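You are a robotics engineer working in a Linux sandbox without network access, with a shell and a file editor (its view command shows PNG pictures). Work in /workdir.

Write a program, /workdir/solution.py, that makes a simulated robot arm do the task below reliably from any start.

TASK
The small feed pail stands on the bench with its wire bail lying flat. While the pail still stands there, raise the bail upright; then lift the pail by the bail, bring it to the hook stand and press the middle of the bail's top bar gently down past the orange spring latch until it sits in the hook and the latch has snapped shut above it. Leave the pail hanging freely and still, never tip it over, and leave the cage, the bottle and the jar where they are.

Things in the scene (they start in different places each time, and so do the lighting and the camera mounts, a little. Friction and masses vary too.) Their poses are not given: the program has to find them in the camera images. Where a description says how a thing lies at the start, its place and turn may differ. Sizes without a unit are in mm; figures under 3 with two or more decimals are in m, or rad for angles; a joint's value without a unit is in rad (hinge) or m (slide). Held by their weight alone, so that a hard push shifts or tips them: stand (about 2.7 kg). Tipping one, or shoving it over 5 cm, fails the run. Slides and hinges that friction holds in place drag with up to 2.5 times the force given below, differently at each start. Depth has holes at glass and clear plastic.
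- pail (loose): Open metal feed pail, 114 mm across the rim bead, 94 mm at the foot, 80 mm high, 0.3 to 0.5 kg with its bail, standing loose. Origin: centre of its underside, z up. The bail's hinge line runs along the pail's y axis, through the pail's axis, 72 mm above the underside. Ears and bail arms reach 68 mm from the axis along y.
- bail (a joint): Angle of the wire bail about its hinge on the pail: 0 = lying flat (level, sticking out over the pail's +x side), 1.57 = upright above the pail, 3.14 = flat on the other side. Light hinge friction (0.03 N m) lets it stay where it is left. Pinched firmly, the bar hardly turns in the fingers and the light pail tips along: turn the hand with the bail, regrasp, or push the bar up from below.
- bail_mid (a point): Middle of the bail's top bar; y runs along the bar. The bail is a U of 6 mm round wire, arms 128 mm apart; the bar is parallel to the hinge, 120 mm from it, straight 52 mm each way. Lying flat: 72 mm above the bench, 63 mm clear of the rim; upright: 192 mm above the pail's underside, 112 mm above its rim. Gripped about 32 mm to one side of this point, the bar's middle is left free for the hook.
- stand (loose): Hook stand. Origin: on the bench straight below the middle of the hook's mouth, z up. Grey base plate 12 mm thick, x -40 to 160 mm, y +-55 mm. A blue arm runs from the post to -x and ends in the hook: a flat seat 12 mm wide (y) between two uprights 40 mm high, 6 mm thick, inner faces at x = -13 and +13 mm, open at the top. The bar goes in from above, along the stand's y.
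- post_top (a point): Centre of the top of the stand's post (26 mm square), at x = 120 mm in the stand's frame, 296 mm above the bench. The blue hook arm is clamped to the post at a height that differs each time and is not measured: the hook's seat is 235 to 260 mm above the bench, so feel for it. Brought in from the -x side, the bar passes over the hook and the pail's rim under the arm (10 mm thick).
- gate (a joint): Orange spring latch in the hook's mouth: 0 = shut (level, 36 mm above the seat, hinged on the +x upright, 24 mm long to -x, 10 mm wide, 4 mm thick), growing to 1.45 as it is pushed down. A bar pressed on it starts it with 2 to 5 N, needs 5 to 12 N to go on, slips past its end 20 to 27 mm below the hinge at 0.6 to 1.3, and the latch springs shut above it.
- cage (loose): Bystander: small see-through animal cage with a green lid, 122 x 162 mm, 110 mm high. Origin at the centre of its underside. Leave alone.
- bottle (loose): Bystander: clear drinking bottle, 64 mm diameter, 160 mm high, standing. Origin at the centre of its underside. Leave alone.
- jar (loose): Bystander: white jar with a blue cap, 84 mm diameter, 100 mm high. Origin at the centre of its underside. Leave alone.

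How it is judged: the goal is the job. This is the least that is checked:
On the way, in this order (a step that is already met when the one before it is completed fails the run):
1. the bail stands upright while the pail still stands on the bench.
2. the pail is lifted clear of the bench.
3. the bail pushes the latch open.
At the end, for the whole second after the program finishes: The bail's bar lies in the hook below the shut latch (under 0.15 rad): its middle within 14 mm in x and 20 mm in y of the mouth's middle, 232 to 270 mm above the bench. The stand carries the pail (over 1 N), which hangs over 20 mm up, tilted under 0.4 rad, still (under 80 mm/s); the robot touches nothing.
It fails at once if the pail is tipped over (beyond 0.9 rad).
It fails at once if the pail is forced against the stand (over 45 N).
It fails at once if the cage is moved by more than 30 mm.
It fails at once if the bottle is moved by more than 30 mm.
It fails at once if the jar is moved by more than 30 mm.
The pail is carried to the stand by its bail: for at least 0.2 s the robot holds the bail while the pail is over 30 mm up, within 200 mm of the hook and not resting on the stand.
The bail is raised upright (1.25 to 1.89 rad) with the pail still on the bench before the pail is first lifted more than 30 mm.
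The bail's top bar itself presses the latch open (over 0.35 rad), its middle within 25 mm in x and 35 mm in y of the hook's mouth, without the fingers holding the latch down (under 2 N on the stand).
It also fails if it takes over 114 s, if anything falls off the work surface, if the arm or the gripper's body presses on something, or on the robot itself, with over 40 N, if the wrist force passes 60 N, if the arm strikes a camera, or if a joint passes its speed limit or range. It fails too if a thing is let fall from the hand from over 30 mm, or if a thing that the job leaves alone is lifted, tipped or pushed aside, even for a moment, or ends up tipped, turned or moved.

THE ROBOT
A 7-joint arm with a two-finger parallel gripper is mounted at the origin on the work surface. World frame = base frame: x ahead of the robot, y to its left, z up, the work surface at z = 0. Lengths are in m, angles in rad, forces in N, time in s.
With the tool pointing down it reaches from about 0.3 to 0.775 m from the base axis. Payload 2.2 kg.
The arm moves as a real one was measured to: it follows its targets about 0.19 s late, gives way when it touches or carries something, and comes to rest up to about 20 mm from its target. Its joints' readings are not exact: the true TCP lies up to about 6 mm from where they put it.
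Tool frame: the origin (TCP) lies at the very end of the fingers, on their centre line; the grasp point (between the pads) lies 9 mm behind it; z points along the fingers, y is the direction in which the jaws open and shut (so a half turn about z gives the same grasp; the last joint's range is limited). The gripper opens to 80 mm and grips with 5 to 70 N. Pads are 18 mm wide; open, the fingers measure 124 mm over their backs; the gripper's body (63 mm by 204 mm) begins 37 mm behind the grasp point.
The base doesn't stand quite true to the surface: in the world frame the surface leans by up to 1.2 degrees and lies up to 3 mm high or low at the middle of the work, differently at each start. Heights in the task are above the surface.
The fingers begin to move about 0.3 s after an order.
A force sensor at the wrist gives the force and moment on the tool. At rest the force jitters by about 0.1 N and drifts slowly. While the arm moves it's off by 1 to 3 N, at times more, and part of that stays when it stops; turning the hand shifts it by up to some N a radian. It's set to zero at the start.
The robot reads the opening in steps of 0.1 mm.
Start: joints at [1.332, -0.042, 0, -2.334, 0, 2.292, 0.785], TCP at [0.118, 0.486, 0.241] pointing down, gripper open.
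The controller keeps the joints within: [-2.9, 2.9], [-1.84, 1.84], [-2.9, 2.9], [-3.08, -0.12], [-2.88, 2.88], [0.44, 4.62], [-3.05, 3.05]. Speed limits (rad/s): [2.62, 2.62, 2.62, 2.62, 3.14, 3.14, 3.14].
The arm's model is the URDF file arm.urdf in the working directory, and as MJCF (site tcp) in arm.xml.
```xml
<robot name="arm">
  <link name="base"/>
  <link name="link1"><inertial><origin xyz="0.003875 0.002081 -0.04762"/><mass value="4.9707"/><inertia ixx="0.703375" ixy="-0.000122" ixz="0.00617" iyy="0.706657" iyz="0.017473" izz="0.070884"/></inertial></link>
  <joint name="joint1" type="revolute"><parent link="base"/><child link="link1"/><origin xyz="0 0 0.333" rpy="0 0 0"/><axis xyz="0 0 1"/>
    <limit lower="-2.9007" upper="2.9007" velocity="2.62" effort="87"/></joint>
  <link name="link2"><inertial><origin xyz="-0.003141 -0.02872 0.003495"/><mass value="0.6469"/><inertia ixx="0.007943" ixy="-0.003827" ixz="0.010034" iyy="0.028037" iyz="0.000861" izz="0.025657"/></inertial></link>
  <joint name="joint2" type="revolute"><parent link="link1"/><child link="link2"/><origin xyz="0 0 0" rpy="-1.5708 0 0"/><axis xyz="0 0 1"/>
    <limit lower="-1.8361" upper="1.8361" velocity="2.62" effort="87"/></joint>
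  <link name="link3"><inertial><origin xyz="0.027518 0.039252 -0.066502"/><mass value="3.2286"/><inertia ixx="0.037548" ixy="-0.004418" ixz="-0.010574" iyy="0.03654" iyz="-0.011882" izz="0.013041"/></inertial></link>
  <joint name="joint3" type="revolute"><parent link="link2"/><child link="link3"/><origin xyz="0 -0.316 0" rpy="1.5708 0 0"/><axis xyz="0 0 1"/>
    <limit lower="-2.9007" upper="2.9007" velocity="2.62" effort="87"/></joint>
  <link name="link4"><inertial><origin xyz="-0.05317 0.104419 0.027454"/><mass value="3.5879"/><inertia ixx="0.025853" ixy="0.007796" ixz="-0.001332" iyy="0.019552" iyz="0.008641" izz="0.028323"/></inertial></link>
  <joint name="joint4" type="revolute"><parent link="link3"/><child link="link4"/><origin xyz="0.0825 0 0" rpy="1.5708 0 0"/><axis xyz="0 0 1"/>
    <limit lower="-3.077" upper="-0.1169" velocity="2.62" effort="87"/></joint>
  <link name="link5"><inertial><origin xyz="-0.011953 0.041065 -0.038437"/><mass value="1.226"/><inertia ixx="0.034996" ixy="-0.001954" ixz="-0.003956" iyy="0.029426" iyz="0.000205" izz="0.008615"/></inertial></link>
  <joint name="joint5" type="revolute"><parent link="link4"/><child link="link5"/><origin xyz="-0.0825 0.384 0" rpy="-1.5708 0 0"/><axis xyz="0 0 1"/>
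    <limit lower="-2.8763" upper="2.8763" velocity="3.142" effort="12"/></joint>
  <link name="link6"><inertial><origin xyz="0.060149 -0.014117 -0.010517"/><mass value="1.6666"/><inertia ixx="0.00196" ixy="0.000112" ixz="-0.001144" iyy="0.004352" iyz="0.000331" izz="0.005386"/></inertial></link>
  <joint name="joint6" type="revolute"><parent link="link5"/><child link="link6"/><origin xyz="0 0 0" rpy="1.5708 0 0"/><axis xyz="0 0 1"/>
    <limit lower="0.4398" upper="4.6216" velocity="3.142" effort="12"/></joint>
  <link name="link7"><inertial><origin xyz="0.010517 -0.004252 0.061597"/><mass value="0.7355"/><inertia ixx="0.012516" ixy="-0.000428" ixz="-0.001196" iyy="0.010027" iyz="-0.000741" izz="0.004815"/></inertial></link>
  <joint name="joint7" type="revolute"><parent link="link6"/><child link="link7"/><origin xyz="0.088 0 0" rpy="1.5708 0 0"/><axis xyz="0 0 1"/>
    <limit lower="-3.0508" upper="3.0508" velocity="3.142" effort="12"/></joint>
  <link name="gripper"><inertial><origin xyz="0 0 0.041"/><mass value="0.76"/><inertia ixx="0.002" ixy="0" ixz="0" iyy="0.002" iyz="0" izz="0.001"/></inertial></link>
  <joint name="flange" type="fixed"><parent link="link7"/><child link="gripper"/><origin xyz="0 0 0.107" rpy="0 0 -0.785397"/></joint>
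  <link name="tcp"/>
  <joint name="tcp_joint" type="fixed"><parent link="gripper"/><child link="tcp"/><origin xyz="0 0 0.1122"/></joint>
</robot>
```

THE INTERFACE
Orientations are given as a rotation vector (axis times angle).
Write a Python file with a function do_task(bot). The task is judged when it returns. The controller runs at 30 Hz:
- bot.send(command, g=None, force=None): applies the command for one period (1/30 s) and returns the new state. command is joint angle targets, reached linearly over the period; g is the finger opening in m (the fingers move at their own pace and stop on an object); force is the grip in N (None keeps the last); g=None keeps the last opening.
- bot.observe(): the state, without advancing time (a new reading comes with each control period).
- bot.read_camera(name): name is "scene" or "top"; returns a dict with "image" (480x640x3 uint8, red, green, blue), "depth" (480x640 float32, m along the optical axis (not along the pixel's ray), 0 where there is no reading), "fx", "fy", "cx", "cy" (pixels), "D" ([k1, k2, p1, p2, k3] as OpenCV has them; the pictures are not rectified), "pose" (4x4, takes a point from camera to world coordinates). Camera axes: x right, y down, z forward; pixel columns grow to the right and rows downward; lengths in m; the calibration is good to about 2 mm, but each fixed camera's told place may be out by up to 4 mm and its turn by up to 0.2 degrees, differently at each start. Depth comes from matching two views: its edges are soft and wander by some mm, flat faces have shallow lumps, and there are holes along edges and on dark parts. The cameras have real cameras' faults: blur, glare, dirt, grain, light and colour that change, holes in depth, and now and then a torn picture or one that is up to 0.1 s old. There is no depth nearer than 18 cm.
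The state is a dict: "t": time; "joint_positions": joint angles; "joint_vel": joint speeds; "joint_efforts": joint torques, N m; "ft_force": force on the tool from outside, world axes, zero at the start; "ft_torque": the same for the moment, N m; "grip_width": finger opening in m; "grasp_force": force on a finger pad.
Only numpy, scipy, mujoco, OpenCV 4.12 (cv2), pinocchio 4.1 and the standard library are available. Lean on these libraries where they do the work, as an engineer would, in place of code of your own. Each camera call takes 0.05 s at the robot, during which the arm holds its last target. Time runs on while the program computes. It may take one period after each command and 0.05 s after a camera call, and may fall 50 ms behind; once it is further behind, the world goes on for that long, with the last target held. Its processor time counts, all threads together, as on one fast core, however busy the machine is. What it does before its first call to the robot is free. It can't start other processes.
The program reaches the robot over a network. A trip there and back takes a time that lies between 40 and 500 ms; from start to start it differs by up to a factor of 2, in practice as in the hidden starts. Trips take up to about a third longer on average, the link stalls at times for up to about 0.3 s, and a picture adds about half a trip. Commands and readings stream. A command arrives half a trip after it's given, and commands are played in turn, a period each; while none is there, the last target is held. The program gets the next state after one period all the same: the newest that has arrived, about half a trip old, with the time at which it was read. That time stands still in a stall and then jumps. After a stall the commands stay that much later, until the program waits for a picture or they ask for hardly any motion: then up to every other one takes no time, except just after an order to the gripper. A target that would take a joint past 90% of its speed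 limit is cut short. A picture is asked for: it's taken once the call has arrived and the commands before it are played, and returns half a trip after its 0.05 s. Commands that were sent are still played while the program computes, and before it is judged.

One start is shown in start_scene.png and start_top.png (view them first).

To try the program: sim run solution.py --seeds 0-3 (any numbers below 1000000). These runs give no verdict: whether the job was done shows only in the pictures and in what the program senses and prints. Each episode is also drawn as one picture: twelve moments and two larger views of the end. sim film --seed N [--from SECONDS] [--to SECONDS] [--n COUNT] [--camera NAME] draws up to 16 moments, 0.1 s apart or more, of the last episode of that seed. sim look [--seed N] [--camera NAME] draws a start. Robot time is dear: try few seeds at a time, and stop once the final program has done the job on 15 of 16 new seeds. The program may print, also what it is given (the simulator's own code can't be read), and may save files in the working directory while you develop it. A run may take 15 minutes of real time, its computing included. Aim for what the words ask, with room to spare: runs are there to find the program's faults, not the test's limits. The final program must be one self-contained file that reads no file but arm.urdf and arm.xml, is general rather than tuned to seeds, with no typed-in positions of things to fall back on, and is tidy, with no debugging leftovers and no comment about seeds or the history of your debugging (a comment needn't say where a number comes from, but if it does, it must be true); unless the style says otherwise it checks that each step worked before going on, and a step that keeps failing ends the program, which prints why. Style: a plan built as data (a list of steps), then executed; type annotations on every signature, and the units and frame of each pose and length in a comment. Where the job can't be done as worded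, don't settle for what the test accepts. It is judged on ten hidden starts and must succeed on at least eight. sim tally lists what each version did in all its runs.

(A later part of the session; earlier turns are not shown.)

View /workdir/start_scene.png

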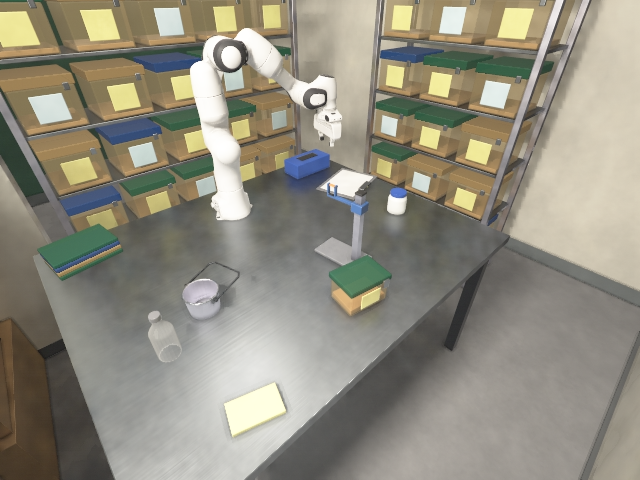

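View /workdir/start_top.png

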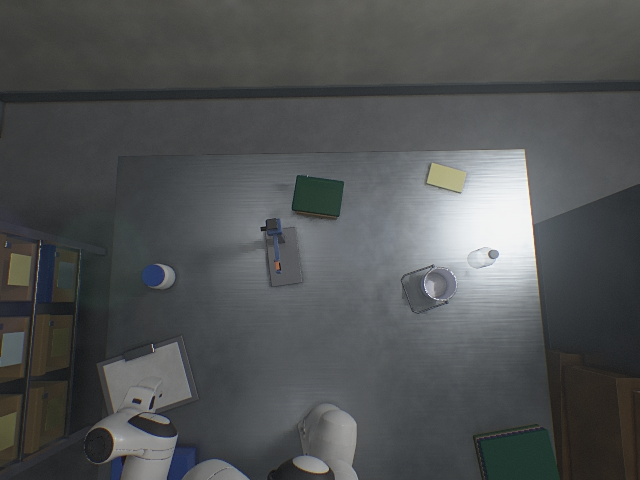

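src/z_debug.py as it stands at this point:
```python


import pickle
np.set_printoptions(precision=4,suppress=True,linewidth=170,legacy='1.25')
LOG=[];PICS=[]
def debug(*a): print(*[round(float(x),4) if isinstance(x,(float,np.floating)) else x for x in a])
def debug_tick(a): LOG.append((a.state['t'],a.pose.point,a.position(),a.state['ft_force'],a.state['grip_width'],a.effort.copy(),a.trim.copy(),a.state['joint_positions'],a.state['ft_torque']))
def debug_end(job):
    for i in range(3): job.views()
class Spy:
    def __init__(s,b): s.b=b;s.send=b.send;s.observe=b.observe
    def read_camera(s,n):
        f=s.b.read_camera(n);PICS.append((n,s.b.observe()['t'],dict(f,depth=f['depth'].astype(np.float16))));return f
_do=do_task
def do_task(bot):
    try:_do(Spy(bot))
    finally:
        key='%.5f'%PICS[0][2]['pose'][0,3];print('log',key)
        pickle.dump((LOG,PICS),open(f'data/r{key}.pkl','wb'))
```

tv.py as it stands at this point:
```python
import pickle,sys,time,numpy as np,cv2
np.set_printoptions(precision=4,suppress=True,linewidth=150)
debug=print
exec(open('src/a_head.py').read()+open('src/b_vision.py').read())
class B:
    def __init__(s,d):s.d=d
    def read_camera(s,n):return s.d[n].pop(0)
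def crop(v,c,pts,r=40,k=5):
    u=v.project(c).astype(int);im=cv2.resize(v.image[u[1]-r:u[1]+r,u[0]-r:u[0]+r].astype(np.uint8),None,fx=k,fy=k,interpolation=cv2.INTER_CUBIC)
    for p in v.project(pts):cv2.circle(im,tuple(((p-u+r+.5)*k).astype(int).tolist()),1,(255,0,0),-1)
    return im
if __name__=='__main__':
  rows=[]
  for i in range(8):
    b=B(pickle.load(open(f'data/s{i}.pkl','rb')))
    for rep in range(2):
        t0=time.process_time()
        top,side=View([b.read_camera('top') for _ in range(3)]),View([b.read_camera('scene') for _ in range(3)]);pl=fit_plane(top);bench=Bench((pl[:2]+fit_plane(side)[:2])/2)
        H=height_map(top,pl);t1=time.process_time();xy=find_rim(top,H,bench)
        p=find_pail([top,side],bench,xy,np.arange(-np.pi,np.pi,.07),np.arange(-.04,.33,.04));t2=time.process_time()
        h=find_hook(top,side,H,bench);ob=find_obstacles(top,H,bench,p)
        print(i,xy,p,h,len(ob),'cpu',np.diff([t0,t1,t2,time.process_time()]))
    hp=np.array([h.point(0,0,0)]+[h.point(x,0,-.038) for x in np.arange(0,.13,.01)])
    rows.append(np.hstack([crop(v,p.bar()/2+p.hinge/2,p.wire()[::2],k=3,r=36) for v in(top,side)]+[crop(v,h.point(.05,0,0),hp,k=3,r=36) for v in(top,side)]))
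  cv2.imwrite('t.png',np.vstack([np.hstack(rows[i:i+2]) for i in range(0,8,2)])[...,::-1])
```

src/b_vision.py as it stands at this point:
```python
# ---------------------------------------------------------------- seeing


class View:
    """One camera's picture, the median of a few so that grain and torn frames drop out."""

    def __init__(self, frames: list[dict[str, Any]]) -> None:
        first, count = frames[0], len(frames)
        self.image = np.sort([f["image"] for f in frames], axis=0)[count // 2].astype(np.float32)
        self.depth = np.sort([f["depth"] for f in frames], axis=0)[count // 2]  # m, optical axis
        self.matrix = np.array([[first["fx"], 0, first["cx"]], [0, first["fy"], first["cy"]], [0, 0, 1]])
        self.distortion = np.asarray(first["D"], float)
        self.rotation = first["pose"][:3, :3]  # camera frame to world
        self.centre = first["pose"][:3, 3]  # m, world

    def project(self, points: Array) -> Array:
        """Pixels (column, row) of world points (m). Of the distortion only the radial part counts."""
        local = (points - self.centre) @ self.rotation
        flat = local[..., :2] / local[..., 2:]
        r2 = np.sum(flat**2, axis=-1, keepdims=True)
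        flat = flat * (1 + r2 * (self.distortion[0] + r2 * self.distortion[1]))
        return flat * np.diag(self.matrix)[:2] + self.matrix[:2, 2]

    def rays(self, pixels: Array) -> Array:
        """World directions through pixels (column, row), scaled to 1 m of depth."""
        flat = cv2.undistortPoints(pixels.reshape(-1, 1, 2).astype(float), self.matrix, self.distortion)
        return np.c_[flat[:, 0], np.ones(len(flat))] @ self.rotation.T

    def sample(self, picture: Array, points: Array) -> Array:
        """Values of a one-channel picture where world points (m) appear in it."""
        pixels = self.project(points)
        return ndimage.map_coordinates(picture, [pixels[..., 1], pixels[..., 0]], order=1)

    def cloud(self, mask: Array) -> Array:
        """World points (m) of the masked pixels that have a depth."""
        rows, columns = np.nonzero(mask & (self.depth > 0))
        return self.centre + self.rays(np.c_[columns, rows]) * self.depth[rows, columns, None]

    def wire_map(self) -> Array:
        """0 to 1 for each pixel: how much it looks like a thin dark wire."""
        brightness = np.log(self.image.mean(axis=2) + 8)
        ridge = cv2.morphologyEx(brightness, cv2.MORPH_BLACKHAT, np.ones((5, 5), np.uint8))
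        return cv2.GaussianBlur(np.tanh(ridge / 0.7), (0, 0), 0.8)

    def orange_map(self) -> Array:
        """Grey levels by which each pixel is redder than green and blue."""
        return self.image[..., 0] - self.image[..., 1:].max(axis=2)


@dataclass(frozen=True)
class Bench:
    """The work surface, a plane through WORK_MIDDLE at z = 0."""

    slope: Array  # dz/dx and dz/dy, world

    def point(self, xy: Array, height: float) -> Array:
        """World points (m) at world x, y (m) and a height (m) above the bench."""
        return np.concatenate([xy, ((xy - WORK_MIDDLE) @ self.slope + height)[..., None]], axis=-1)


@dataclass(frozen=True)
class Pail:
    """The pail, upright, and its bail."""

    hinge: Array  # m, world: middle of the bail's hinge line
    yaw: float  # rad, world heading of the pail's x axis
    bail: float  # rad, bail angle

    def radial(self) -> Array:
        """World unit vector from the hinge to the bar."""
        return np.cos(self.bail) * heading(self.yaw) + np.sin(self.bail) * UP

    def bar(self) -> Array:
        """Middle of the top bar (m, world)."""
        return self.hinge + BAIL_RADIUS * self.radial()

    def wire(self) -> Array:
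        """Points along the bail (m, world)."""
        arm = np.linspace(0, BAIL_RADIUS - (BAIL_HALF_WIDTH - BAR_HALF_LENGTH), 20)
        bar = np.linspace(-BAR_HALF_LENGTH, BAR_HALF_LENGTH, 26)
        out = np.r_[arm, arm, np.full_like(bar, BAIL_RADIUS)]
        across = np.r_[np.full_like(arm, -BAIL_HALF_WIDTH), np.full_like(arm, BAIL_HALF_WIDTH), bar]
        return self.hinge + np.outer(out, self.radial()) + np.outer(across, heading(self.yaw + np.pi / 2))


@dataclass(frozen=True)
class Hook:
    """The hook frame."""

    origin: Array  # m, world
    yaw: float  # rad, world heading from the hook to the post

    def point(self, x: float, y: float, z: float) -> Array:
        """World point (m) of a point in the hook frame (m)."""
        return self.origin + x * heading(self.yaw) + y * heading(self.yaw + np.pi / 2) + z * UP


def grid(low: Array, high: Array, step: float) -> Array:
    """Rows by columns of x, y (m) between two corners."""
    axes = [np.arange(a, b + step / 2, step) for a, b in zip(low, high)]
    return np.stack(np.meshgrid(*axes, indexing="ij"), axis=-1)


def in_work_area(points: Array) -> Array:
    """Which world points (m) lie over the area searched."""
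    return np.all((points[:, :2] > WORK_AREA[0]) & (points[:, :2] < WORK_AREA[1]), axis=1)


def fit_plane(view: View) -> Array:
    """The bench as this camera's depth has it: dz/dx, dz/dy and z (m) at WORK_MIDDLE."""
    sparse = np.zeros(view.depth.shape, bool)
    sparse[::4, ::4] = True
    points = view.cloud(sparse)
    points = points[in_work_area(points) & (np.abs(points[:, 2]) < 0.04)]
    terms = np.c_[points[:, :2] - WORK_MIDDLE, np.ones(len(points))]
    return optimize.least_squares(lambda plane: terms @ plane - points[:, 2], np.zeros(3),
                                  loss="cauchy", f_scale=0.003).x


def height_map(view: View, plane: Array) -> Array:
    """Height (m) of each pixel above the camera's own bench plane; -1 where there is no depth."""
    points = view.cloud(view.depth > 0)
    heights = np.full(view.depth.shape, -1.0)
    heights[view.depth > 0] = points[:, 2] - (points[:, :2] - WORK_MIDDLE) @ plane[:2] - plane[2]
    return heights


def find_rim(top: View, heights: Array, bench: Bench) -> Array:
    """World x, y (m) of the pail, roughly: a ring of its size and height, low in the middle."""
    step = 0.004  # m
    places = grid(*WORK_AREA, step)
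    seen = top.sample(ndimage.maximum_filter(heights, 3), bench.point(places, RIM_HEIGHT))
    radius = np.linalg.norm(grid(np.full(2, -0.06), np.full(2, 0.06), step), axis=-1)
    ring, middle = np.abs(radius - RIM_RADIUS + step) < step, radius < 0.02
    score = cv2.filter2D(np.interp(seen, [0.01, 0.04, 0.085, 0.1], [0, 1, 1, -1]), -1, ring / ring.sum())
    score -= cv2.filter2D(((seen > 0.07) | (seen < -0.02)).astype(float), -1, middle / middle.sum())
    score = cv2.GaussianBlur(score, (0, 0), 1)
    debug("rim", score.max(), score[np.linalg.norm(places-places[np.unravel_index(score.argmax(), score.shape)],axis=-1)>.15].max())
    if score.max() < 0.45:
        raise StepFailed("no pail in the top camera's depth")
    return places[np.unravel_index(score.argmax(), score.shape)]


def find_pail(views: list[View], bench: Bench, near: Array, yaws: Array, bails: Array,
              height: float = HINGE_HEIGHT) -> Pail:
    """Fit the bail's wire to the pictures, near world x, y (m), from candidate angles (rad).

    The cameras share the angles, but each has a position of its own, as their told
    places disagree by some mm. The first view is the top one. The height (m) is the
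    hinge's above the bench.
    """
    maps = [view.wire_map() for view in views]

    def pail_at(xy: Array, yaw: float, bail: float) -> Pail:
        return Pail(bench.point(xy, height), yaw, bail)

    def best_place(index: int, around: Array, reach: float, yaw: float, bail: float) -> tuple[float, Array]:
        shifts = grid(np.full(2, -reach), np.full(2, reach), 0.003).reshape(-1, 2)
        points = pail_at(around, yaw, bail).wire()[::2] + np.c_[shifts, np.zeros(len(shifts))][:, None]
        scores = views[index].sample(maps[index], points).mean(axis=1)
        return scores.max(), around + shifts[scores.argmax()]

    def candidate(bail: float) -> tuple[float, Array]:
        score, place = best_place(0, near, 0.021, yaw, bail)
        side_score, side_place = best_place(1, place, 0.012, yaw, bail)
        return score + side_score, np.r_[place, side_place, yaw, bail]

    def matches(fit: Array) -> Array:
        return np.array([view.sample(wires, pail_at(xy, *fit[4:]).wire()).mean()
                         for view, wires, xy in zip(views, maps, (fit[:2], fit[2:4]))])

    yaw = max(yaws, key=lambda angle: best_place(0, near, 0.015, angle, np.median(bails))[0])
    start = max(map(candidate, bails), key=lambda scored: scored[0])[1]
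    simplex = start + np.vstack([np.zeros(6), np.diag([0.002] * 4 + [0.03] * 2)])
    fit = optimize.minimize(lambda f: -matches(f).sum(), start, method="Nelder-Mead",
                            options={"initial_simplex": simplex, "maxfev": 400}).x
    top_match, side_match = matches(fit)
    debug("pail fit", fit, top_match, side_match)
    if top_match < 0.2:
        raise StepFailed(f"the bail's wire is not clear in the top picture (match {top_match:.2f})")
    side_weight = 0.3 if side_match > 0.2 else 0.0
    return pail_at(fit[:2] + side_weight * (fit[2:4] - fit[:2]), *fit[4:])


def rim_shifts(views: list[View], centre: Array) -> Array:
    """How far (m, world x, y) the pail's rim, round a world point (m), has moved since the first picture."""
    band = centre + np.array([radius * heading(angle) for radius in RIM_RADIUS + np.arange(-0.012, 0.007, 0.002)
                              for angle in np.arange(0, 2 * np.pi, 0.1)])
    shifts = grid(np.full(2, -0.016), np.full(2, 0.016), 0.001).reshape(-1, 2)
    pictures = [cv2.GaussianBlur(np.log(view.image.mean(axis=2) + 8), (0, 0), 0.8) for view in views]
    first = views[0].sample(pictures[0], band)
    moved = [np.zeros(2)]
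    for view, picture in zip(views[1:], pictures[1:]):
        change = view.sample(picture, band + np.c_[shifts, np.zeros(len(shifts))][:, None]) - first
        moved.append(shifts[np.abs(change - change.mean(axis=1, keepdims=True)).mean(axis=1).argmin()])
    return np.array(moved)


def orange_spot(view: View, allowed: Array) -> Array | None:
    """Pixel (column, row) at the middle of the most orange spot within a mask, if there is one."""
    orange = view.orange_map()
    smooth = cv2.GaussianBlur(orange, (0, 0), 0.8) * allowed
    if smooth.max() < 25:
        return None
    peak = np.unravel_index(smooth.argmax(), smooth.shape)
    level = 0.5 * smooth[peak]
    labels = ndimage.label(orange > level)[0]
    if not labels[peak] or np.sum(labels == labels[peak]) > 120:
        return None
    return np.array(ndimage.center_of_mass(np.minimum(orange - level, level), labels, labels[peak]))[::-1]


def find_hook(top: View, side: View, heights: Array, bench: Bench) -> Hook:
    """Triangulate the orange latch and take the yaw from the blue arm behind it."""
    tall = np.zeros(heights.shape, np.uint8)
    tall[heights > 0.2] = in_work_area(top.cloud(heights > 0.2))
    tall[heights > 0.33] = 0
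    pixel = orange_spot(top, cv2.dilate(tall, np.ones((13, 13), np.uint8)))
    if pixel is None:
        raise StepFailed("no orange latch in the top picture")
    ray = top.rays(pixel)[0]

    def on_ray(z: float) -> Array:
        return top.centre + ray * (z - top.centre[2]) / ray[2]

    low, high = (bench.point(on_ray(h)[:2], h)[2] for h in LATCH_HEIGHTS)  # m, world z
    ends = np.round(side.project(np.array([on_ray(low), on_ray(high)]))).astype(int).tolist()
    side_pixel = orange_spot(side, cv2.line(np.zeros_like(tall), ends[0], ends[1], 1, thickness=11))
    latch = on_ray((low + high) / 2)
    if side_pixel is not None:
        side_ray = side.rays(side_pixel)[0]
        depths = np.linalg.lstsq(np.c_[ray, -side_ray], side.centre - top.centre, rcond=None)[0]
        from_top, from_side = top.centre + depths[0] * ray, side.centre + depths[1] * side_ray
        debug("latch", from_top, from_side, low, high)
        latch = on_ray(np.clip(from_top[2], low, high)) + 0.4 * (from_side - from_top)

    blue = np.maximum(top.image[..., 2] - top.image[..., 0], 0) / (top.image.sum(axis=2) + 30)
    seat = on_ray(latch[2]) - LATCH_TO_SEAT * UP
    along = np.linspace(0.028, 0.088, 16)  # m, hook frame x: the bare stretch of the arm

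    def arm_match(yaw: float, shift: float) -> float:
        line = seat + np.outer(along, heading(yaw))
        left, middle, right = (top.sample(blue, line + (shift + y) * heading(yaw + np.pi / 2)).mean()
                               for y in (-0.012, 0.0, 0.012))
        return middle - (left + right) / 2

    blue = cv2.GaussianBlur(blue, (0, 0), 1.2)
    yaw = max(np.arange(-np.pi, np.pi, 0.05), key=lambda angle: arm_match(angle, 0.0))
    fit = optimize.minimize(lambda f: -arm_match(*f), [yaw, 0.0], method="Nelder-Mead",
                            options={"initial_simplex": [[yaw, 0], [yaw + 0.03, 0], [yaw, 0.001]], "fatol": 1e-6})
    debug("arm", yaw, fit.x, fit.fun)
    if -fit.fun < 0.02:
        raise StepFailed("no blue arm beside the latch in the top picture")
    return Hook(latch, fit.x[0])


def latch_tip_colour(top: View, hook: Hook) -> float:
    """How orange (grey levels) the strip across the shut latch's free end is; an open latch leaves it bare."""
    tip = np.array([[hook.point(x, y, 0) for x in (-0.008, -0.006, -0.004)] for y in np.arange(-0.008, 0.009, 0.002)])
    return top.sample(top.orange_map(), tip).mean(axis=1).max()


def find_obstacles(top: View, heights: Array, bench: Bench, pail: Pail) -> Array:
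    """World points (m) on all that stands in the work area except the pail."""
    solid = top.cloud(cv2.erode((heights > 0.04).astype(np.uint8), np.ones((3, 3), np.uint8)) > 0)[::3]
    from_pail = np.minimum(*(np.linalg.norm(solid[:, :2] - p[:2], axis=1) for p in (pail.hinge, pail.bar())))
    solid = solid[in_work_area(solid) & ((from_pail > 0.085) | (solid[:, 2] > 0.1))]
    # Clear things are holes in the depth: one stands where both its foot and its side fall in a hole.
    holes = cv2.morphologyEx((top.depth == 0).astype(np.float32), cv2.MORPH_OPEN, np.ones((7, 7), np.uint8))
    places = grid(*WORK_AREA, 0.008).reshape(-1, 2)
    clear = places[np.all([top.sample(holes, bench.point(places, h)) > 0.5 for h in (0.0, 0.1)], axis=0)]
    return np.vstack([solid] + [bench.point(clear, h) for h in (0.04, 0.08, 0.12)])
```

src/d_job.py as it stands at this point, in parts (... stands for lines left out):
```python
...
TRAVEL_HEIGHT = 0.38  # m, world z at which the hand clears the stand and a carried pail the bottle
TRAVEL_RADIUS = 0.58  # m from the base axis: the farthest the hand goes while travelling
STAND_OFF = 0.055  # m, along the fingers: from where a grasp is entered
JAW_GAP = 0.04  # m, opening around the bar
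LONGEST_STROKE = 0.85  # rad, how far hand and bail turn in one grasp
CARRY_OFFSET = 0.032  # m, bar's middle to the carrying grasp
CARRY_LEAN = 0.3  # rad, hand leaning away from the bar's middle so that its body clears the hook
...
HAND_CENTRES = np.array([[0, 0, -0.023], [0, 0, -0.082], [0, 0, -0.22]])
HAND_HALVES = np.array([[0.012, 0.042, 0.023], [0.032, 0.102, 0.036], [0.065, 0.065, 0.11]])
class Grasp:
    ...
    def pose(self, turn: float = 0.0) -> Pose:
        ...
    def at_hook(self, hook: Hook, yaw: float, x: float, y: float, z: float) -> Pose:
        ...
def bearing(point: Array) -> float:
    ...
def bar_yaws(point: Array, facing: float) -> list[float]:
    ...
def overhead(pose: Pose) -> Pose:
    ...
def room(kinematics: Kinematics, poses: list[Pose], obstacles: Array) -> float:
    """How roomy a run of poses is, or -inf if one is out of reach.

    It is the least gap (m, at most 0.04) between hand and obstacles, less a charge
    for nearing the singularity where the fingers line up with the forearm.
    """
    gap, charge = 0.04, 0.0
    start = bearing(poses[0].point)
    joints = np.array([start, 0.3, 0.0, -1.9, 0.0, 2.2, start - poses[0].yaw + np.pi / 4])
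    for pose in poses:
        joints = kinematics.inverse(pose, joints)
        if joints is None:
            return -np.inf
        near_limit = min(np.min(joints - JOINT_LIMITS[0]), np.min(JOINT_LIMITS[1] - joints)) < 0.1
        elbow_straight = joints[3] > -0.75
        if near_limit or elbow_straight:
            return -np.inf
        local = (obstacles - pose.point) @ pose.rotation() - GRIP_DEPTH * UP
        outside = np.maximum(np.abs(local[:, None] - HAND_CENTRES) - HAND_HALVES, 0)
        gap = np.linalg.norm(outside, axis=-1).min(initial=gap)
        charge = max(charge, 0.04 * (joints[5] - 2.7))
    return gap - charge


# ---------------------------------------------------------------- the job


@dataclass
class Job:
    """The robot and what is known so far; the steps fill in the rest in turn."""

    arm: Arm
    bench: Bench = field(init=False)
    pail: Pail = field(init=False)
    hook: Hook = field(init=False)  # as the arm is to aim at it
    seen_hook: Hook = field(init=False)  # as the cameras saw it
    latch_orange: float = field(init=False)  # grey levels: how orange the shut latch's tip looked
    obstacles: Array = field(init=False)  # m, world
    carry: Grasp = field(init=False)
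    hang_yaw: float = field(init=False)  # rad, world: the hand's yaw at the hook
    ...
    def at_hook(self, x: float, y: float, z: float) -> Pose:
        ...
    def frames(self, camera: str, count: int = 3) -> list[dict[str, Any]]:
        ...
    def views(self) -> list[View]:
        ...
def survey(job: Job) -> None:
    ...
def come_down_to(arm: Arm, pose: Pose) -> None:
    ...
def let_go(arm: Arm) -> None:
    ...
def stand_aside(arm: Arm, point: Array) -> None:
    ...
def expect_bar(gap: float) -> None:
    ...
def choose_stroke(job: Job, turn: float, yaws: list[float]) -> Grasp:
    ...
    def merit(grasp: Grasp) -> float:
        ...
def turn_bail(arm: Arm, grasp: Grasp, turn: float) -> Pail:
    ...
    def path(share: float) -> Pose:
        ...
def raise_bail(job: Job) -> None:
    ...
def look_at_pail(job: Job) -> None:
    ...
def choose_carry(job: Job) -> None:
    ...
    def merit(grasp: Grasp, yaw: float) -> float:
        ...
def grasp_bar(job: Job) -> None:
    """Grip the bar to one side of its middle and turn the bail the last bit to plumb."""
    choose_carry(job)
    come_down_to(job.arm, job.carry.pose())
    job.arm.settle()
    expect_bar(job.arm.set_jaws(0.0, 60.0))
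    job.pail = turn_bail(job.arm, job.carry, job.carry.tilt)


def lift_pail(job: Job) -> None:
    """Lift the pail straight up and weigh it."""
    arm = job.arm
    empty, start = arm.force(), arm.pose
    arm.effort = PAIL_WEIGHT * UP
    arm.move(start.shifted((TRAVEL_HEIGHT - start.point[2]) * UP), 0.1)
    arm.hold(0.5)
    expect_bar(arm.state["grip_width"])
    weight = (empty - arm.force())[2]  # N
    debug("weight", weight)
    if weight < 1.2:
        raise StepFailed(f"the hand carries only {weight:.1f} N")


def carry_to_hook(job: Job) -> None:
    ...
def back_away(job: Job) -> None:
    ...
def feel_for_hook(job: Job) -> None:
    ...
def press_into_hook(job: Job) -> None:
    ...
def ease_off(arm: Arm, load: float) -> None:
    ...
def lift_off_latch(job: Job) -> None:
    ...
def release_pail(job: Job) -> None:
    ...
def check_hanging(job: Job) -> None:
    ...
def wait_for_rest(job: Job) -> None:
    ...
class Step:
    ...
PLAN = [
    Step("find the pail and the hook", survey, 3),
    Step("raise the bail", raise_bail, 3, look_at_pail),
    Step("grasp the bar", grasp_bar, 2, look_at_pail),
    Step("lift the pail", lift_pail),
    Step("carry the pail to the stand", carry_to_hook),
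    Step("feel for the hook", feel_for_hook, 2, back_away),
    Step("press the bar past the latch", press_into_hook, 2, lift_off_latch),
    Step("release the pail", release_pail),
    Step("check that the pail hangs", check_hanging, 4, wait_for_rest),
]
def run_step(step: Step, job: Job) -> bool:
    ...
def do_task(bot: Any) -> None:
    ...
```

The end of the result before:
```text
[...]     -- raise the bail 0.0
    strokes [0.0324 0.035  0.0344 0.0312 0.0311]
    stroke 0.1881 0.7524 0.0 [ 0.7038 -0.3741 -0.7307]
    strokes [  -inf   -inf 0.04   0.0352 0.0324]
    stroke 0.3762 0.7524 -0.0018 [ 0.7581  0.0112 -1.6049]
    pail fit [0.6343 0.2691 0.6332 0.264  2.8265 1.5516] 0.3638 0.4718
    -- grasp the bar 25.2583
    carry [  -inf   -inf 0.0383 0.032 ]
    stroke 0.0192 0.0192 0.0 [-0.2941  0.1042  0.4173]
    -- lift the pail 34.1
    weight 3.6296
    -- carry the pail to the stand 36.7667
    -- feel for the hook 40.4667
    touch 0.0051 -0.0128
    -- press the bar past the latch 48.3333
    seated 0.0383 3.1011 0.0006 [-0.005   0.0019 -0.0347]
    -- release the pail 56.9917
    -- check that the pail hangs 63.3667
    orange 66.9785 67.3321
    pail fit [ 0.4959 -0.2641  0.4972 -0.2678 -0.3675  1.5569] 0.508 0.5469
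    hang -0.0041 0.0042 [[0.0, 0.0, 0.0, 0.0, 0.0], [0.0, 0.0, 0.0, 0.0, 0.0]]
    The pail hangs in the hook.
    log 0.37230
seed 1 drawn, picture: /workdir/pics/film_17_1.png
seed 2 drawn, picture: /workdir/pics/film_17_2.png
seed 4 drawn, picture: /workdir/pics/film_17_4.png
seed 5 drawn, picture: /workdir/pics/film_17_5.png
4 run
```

```bash
cd /workdir; cat > v4.py <<'E'
from tv import *
def views(P,a,b):
    F=[dict(f,depth=f['depth'].astype(np.float32)) for n,t,f in P[a:b]];N=[n for n,t,f in P[a:b]]
    return [View([f for f,n in zip(F,N) if n==c]) for c in('top','scene')]
rows=[];FITS=[]
def debug(*a):
    if a[0]=='pail fit':print(*a);FITS.append(a[1])
import tv;tv.debug=debug
for key in sys.argv[1:]:
    L,P=pickle.load(open(f'data/r{key}.pkl','rb'));print(key)
    top,side=views(P,0,6);pl=fit_plane(top);bench=Bench((pl[:2]+fit_plane(side)[:2])/2);H=height_map(top,pl)
    p=find_pail([top,side],bench,find_rim(top,H,bench),np.arange(-np.pi,np.pi,.07),np.arange(-.04,.3,.04));h=find_hook(top,side,H,bench)
    V=views(P,6,12);q=find_pail(V,bench,p.hinge[:2],p.yaw+np.arange(-.3,.31,.05),np.arange(0,np.pi,.06));f=FITS[-1]
    ims=[crop(v,q.bar()/2+q.hinge/2,replace(q,hinge=np.r_[xy,q.hinge[2]]).wire()[::3],r=40,k=5) for v,xy in zip(V,(f[:2],f[2:4]))]
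    V=views(P,len(P)-8,len(P));hg=h.point(0,0,-.155);q=find_pail(V,bench,hg[:2],h.yaw+np.arange(-.2,.21,.05),UPRIGHT+np.arange(-.15,.16,.05),hg[2]-bench.point(hg[:2],0.)[2]);f=FITS[-1]
    ims+=[crop(v,q.bar()/2+q.hinge/2,replace(q,hinge=np.r_[xy,q.hinge[2]]).wire()[::3],r=40,k=5) for v,xy in zip(V,(f[:2],f[2:4]))]
    rows.append(np.hstack(ims))
cv2.imwrite('t.png',np.vstack(rows)[...,::-1])
E
python v4.py 0.38663 0.36748 0.38043 0.37230
```

View /workdir/t.png

```text
0.38663
pail fit [0.5088 0.1219 0.5132 0.1126 1.6884 0.0434] 0.526355 0.35715947
pail fit [0.5122 0.1377 0.5046 0.1275 1.7014 1.6228] 0.4925974 0.4109124
pail fit [ 0.5756 -0.1471  0.5721 -0.1474 -0.0418  1.6998] 0.48320886 0.40805754
0.36748
pail fit [ 0.595  -0.38    0.5915 -0.3786  2.7268  0.0799] 0.58661395 0.43034932
pail fit [ 0.5978 -0.376   0.5943 -0.3759  2.7286  1.5637] 0.52579224 0.5183517
pail fit [ 0.4266  0.3264  0.4097  0.3364 -0.3667  1.5396] 0.63047546 0.21590032
0.38043
pail fit [ 0.5659 -0.26    0.5603 -0.2552  1.8057  0.1459] 0.6115699 0.41100764
pail fit [ 0.5679 -0.2565  0.5608 -0.2518  1.8137  1.5366] 0.5084837 0.5523652
pail fit [ 0.5296  0.1638  0.5266  0.1543 -0.2687  1.6392] 0.52694607 0.39872888
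0.37230
pail fit [0.6332 0.259  0.6365 0.2544 2.8336 0.0659] 0.49402174 0.36214453
pail fit [0.6368 0.2712 0.6344 0.2631 2.83   1.538 ] 0.362654 0.47340924
pail fit [ 0.4959 -0.2641  0.4972 -0.2678 -0.3674  1.5569] 0.5079676 0.5469206
```

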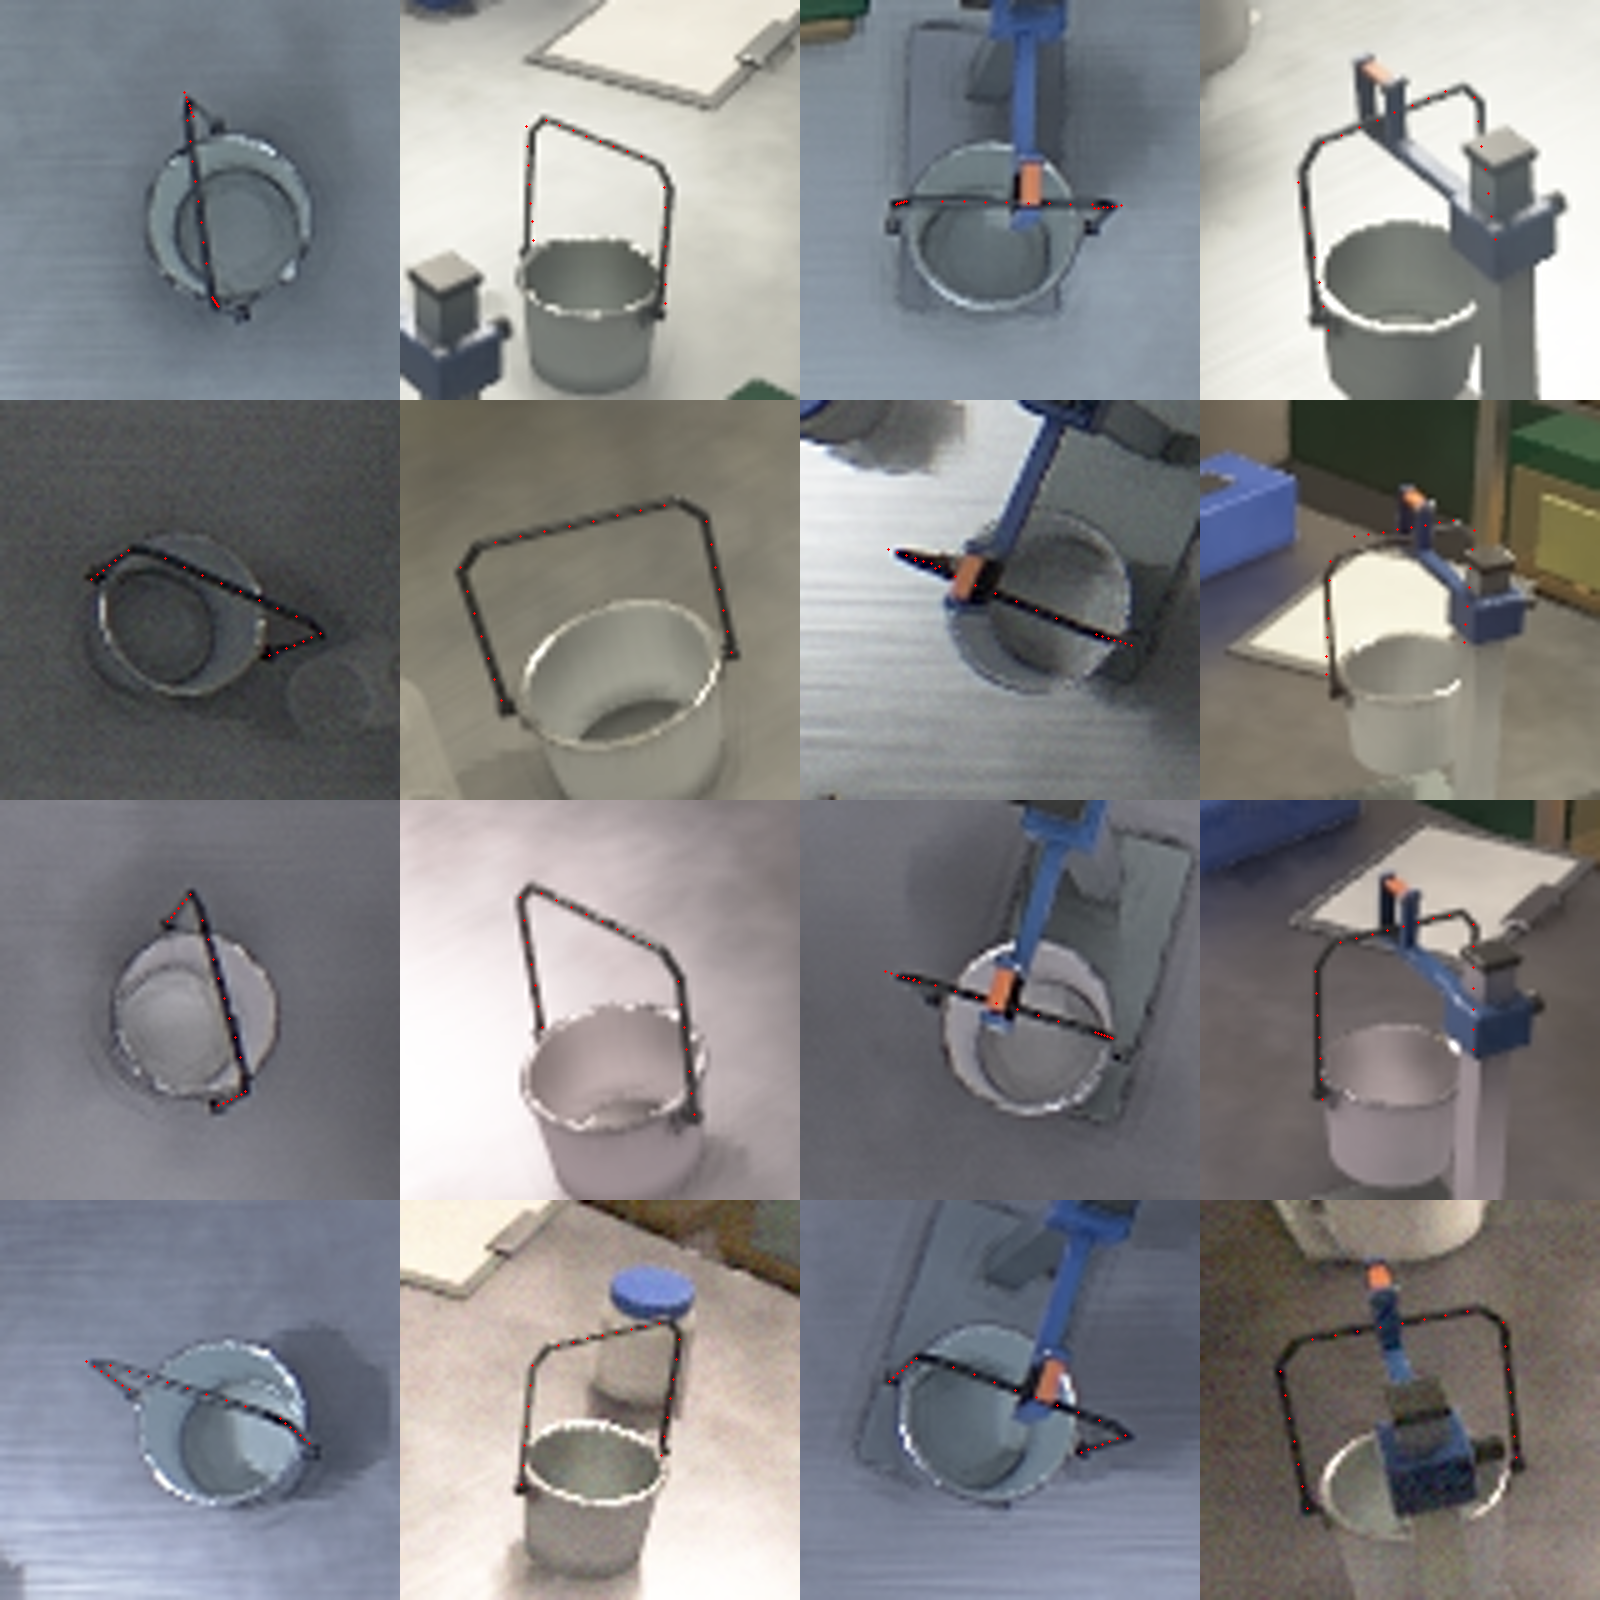

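```bash
cd /workdir; python - <<'E'
s=open('src/b_vision.py').read()
a=s.index('    def wire(self)');b=s.index('@dataclass(frozen=True)\nclass Hook')
s=s[:a]+'''    def wire(self) -> Array:
        """The bail's corners (m, world), in order from one ear to the other."""
        shoulder = BAIL_RADIUS - (BAIL_HALF_WIDTH - BAR_HALF_LENGTH)
        out = [0, shoulder, BAIL_RADIUS, BAIL_RADIUS, shoulder, 0]
        across = np.array([BAIL_HALF_WIDTH, BAIL_HALF_WIDTH, BAR_HALF_LENGTH])
        return (self.hinge + np.outer(out, self.radial())
                + np.outer(np.r_[across, -across[::-1]], heading(self.yaw + np.pi / 2)))


'''+s[b:]
s=s.replace('''        return cv2.GaussianBlur(np.tanh(ridge / 0.7), (0, 0), 0.8)''','''        return np.tanh((ridge - np.median(ridge)) / 0.7)''').replace('"""0 to 1 for each pixel: how much it looks like a thin dark wire."""','"""How much each pixel looks like a thin dark wire: about 0 for not at all, at most 1."""')
a=s.index('def find_pail(');b=s.index('def rim_shifts')
s=s[:a]+'''def match_wire(view: View, wires: Array, pail: Pail, reach: int = 0) -> tuple[float, Array]:
    """Correlate a drawing of the bail with a wire map, shifting it by up to reach (pixels).

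    Returns the best correlation and the pail's world x, y (m) there.
    """
    corners = view.project(pail.wire())
    low, high = np.floor(corners.min(axis=0)).astype(int) - 3, np.ceil(corners.max(axis=0)).astype(int) + 3
    if np.any(low < reach) or np.any(high + reach >= wires.shape[::-1]):
        return 0.0, pail.hinge[:2]
    pixels = np.arange(low[0], high[0] + 1) + 1j * np.arange(low[1], high[1] + 1)[:, None]
    ends = (corners @ [1, 1j])[:, None, None]
    offsets, spans = pixels - ends[:-1], np.diff(ends, axis=0)
    distance = np.abs(offsets - spans * np.clip((offsets / spans).real, 0, 1)).min(axis=0)
    drawing = np.exp(-0.5 * distance**2).astype(np.float32)
    window = wires[low[1] - reach:high[1] + reach + 1, low[0] - reach:high[0] + reach + 1]
    if not reach:
        return np.vdot(window, drawing) / np.linalg.norm(drawing), pail.hinge[:2]
    _, score, _, place = cv2.minMaxLoc(cv2.matchTemplate(window, drawing / np.linalg.norm(drawing), cv2.TM_CCORR))
    middle = (pail.hinge + pail.bar()) / 2
    ray = view.rays(view.project(middle) + place - reach)[0]
    shift = view.centre + ray * (middle[2] - view.centre[2]) / ray[2] - middle
    return score, (pail.hinge + shift)[:2]


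def find_pail(views: list[View], bench: Bench, near: Array, yaws: Array, bails: Array,
              height: float = HINGE_HEIGHT) -> Pail:
    """Fit the bail to the top and the scene picture, near world x, y (m), from candidate angles (rad).

    The cameras share the angles, but each has a position of its own, as their told
    places disagree by some mm. The height (m) is the hinge's above the bench.
    """
    maps = [view.wire_map() for view in views]

    def match(camera: int, xy: Array, yaw: float, bail: float, reach: int = 0) -> tuple[float, Array]:
        return match_wire(views[camera], maps[camera], Pail(bench.point(xy, height), yaw, bail), reach)

    def candidate(yaw: float, bail: float) -> Array:
        place = match(0, near, yaw, bail, reach=7)[1]
        return np.r_[place, match(1, place, yaw, bail, reach=4)[1], yaw, bail]

    def cost(fit: Array) -> float:
        disagreement = np.linalg.norm(fit[:2] - fit[2:4]) / 0.008
        return 0.1 * disagreement**2 - match(0, fit[:2], *fit[4:])[0] - match(1, fit[2:4], *fit[4:])[0]

    def refine(start: Array) -> Array:
        simplex = start + np.vstack([np.zeros(6), np.diag([0.002] * 4 + [0.03] * 2)])
        options = {"initial_simplex": simplex, "xatol": 0.002, "fatol": 0.005, "maxfev": 250}
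        return optimize.minimize(cost, start, method="Nelder-Mead", options=options).x

    best_yaw = max(yaws, key=lambda yaw: match(0, near, yaw, np.median(bails), reach=7)[0])
    starts = sorted((candidate(best_yaw, bail) for bail in bails), key=cost)
    fit = min(map(refine, starts[:3]), key=cost)
    top_match, side_match = match(0, fit[:2], *fit[4:])[0], match(1, fit[2:4], *fit[4:])[0]
    debug("pail fit", fit, top_match, side_match)
    if top_match < CLEAR_WIRE:
        raise StepFailed(f"the bail's wire is not clear in the top picture (match {top_match:.1f})")
    side_weight = 0.3 if side_match > CLEAR_WIRE else 0.0
    return Pail(bench.point(fit[:2] + side_weight * (fit[2:4] - fit[:2]), height), *fit[4:])


'''+s[b:]
s=s.replace("seeing\n\n\nclass View","seeing\n\nCLEAR_WIRE = 2.5  # correlation from which the bail counts as seen\n\n\nclass View")
open('src/b_vision.py','w').write(s)
s=open('src/d_job.py').read()
s=s.replace('''    job.arm.settle()
    expect_bar(job.arm.set_jaws(0.0, 60.0))''','''    job.arm.settle()
    job.unloaded = job.arm.force()
    expect_bar(job.arm.set_jaws(0.0, 60.0))''')
s=s.replace("    empty, start = arm.force(), arm.pose\n","").replace("arm.move(start.shifted((TRAVEL_HEIGHT - start.point[2]) * UP), 0.1)","arm.move(arm.pose.shifted((TRAVEL_HEIGHT - arm.pose.point[2]) * UP), 0.1)").replace("(empty - arm.force())","(job.unloaded - arm.force())")
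s=s.replace("    hang_yaw: float = field","    unloaded: Array = field(init=False)  # N, world: the wrist's reading just before the carrying grasp\n    hang_yaw: float = field")
open('src/d_job.py','w').write(s)
E
sed -i 's/\.wire()\[::[23]\]/.wire()/g' v4.py tv.py; sed -i 's/,1,(255,0,0),-1)/,2,(255,0,0),-1)/' tv.py
python tv.py | grep -E "pail fit|cpu" | sed 's/.*cpu/cpu/' | paste - -; python v4.py 0.38663 0.36748 0.38043 0.37230
```

View /workdir/t.png

```text
pail fit [ 0.5324 -0.2478  0.5209 -0.2446  0.105   0.03  ] 10.235574 6.966319	cpu [0.2007 0.7779 0.1029]
pail fit [ 0.5323 -0.2478  0.5211 -0.2445  0.1043  0.0301] 10.209753 7.076628	cpu [0.2323 0.8518 0.095 ]
pail fit [0.5088 0.1218 0.512  0.1143 1.6878 0.0326] 9.530414 5.3334465	cpu [0.2381 0.6213 0.0981]
pail fit [0.5088 0.1219 0.512  0.1143 1.6878 0.0327] 9.522747 5.312608	cpu [0.2187 0.7246 0.0827]
pail fit [ 0.5948 -0.38    0.5929 -0.3792  2.7229  0.0911] 9.859868 7.5206676	cpu [0.1509 0.6589 0.0634]
pail fit [ 0.5949 -0.3801  0.5928 -0.3793  2.7222  0.0916] 9.881915 7.5116606	cpu [0.163  0.6374 0.065 ]
pail fit [0.5602 0.0701 0.5626 0.0681 1.2707 0.1306] 10.271017 5.161298	cpu [0.1503 0.6146 0.0657]
pail fit [0.5602 0.0702 0.5626 0.0683 1.271  0.1297] 10.2830925 5.177991	cpu [0.1511 0.603  0.07  ]
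pail fit [ 0.5657 -0.2597  0.5614 -0.2565  1.8044  0.1603] 10.865819 7.420965	cpu [0.142  0.6327 0.0638]
pail fit [ 0.5657 -0.2597  0.5615 -0.2566  1.8033  0.1609] 10.849283 7.3713813	cpu [0.1417 0.7037 0.063 ]
pail fit [0.6333 0.2587 0.6349 0.2557 2.8275 0.0541] 8.976812 4.9264383	cpu [0.1826 0.6072 0.0685]
pail fit [0.6334 0.2587 0.6351 0.2555 2.8289 0.0552] 8.96172 4.883344	cpu [0.1717 0.7314 0.0843]
pail fit [ 0.5189 -0.1898  0.5167 -0.1855 -1.4098  0.0088] 10.759926 7.487337	cpu [0.2007 0.7317 0.0793]
pail fit [ 0.5189 -0.1898  0.5166 -0.1855 -1.4097  0.0087] 10.785135 7.5262284	cpu [0.1463 0.6444 0.0739]
pail fit [ 0.5773  0.2764  0.5782  0.2802 -0.5923  0.0191] 11.144538 3.8122559	cpu [0.1473 0.5769 0.0668]
pail fit [ 0.5773  0.2765  0.5782  0.2802 -0.5931  0.0182] 11.151117 3.8289797	cpu [0.1586 0.6193 0.0631]
0.38663
pail fit [0.5088 0.1219 0.5121 0.1143 1.6885 0.0327] 9.526876 5.337598
pail fit [0.5071 0.1203 0.5118 0.1128 1.6963 1.4858] 6.3145046 7.800576
pail fit [ 0.5602 -0.1416  0.5587 -0.1448 -0.0424  1.5677] 5.4927726 8.200027
0.36748
pail fit [ 0.5948 -0.3801  0.593  -0.3793  2.7225  0.0922] 9.904425 7.524094
pail fit [ 0.5988 -0.3768  0.5958 -0.3764  2.7259  1.5526] 7.1334777 9.769689
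pail fit [ 0.4298  0.3172  0.4326  0.3173 -0.3601  1.5964] 8.049329 3.731957
0.38043
pail fit [ 0.5657 -0.2598  0.5614 -0.2566  1.8028  0.1607] 10.817849 7.4245405
pail fit [ 0.5675 -0.2573  0.562  -0.2527  1.8163  1.529 ] 7.51318 9.796179
pail fit [ 0.5186  0.1543  0.5207  0.1569 -0.2705  1.5719] 6.983386 6.66326
0.37230
pail fit [0.6334 0.2586 0.6344 0.256  2.825  0.0508] 8.982631 4.8440294
pail fit [0.6321 0.2668 0.6325 0.2648 2.8274 1.5569] 5.002185 7.125473
pail fit [ 0.4973 -0.2652  0.4987 -0.2684 -0.3799  1.5715] 7.904306 9.588681
```

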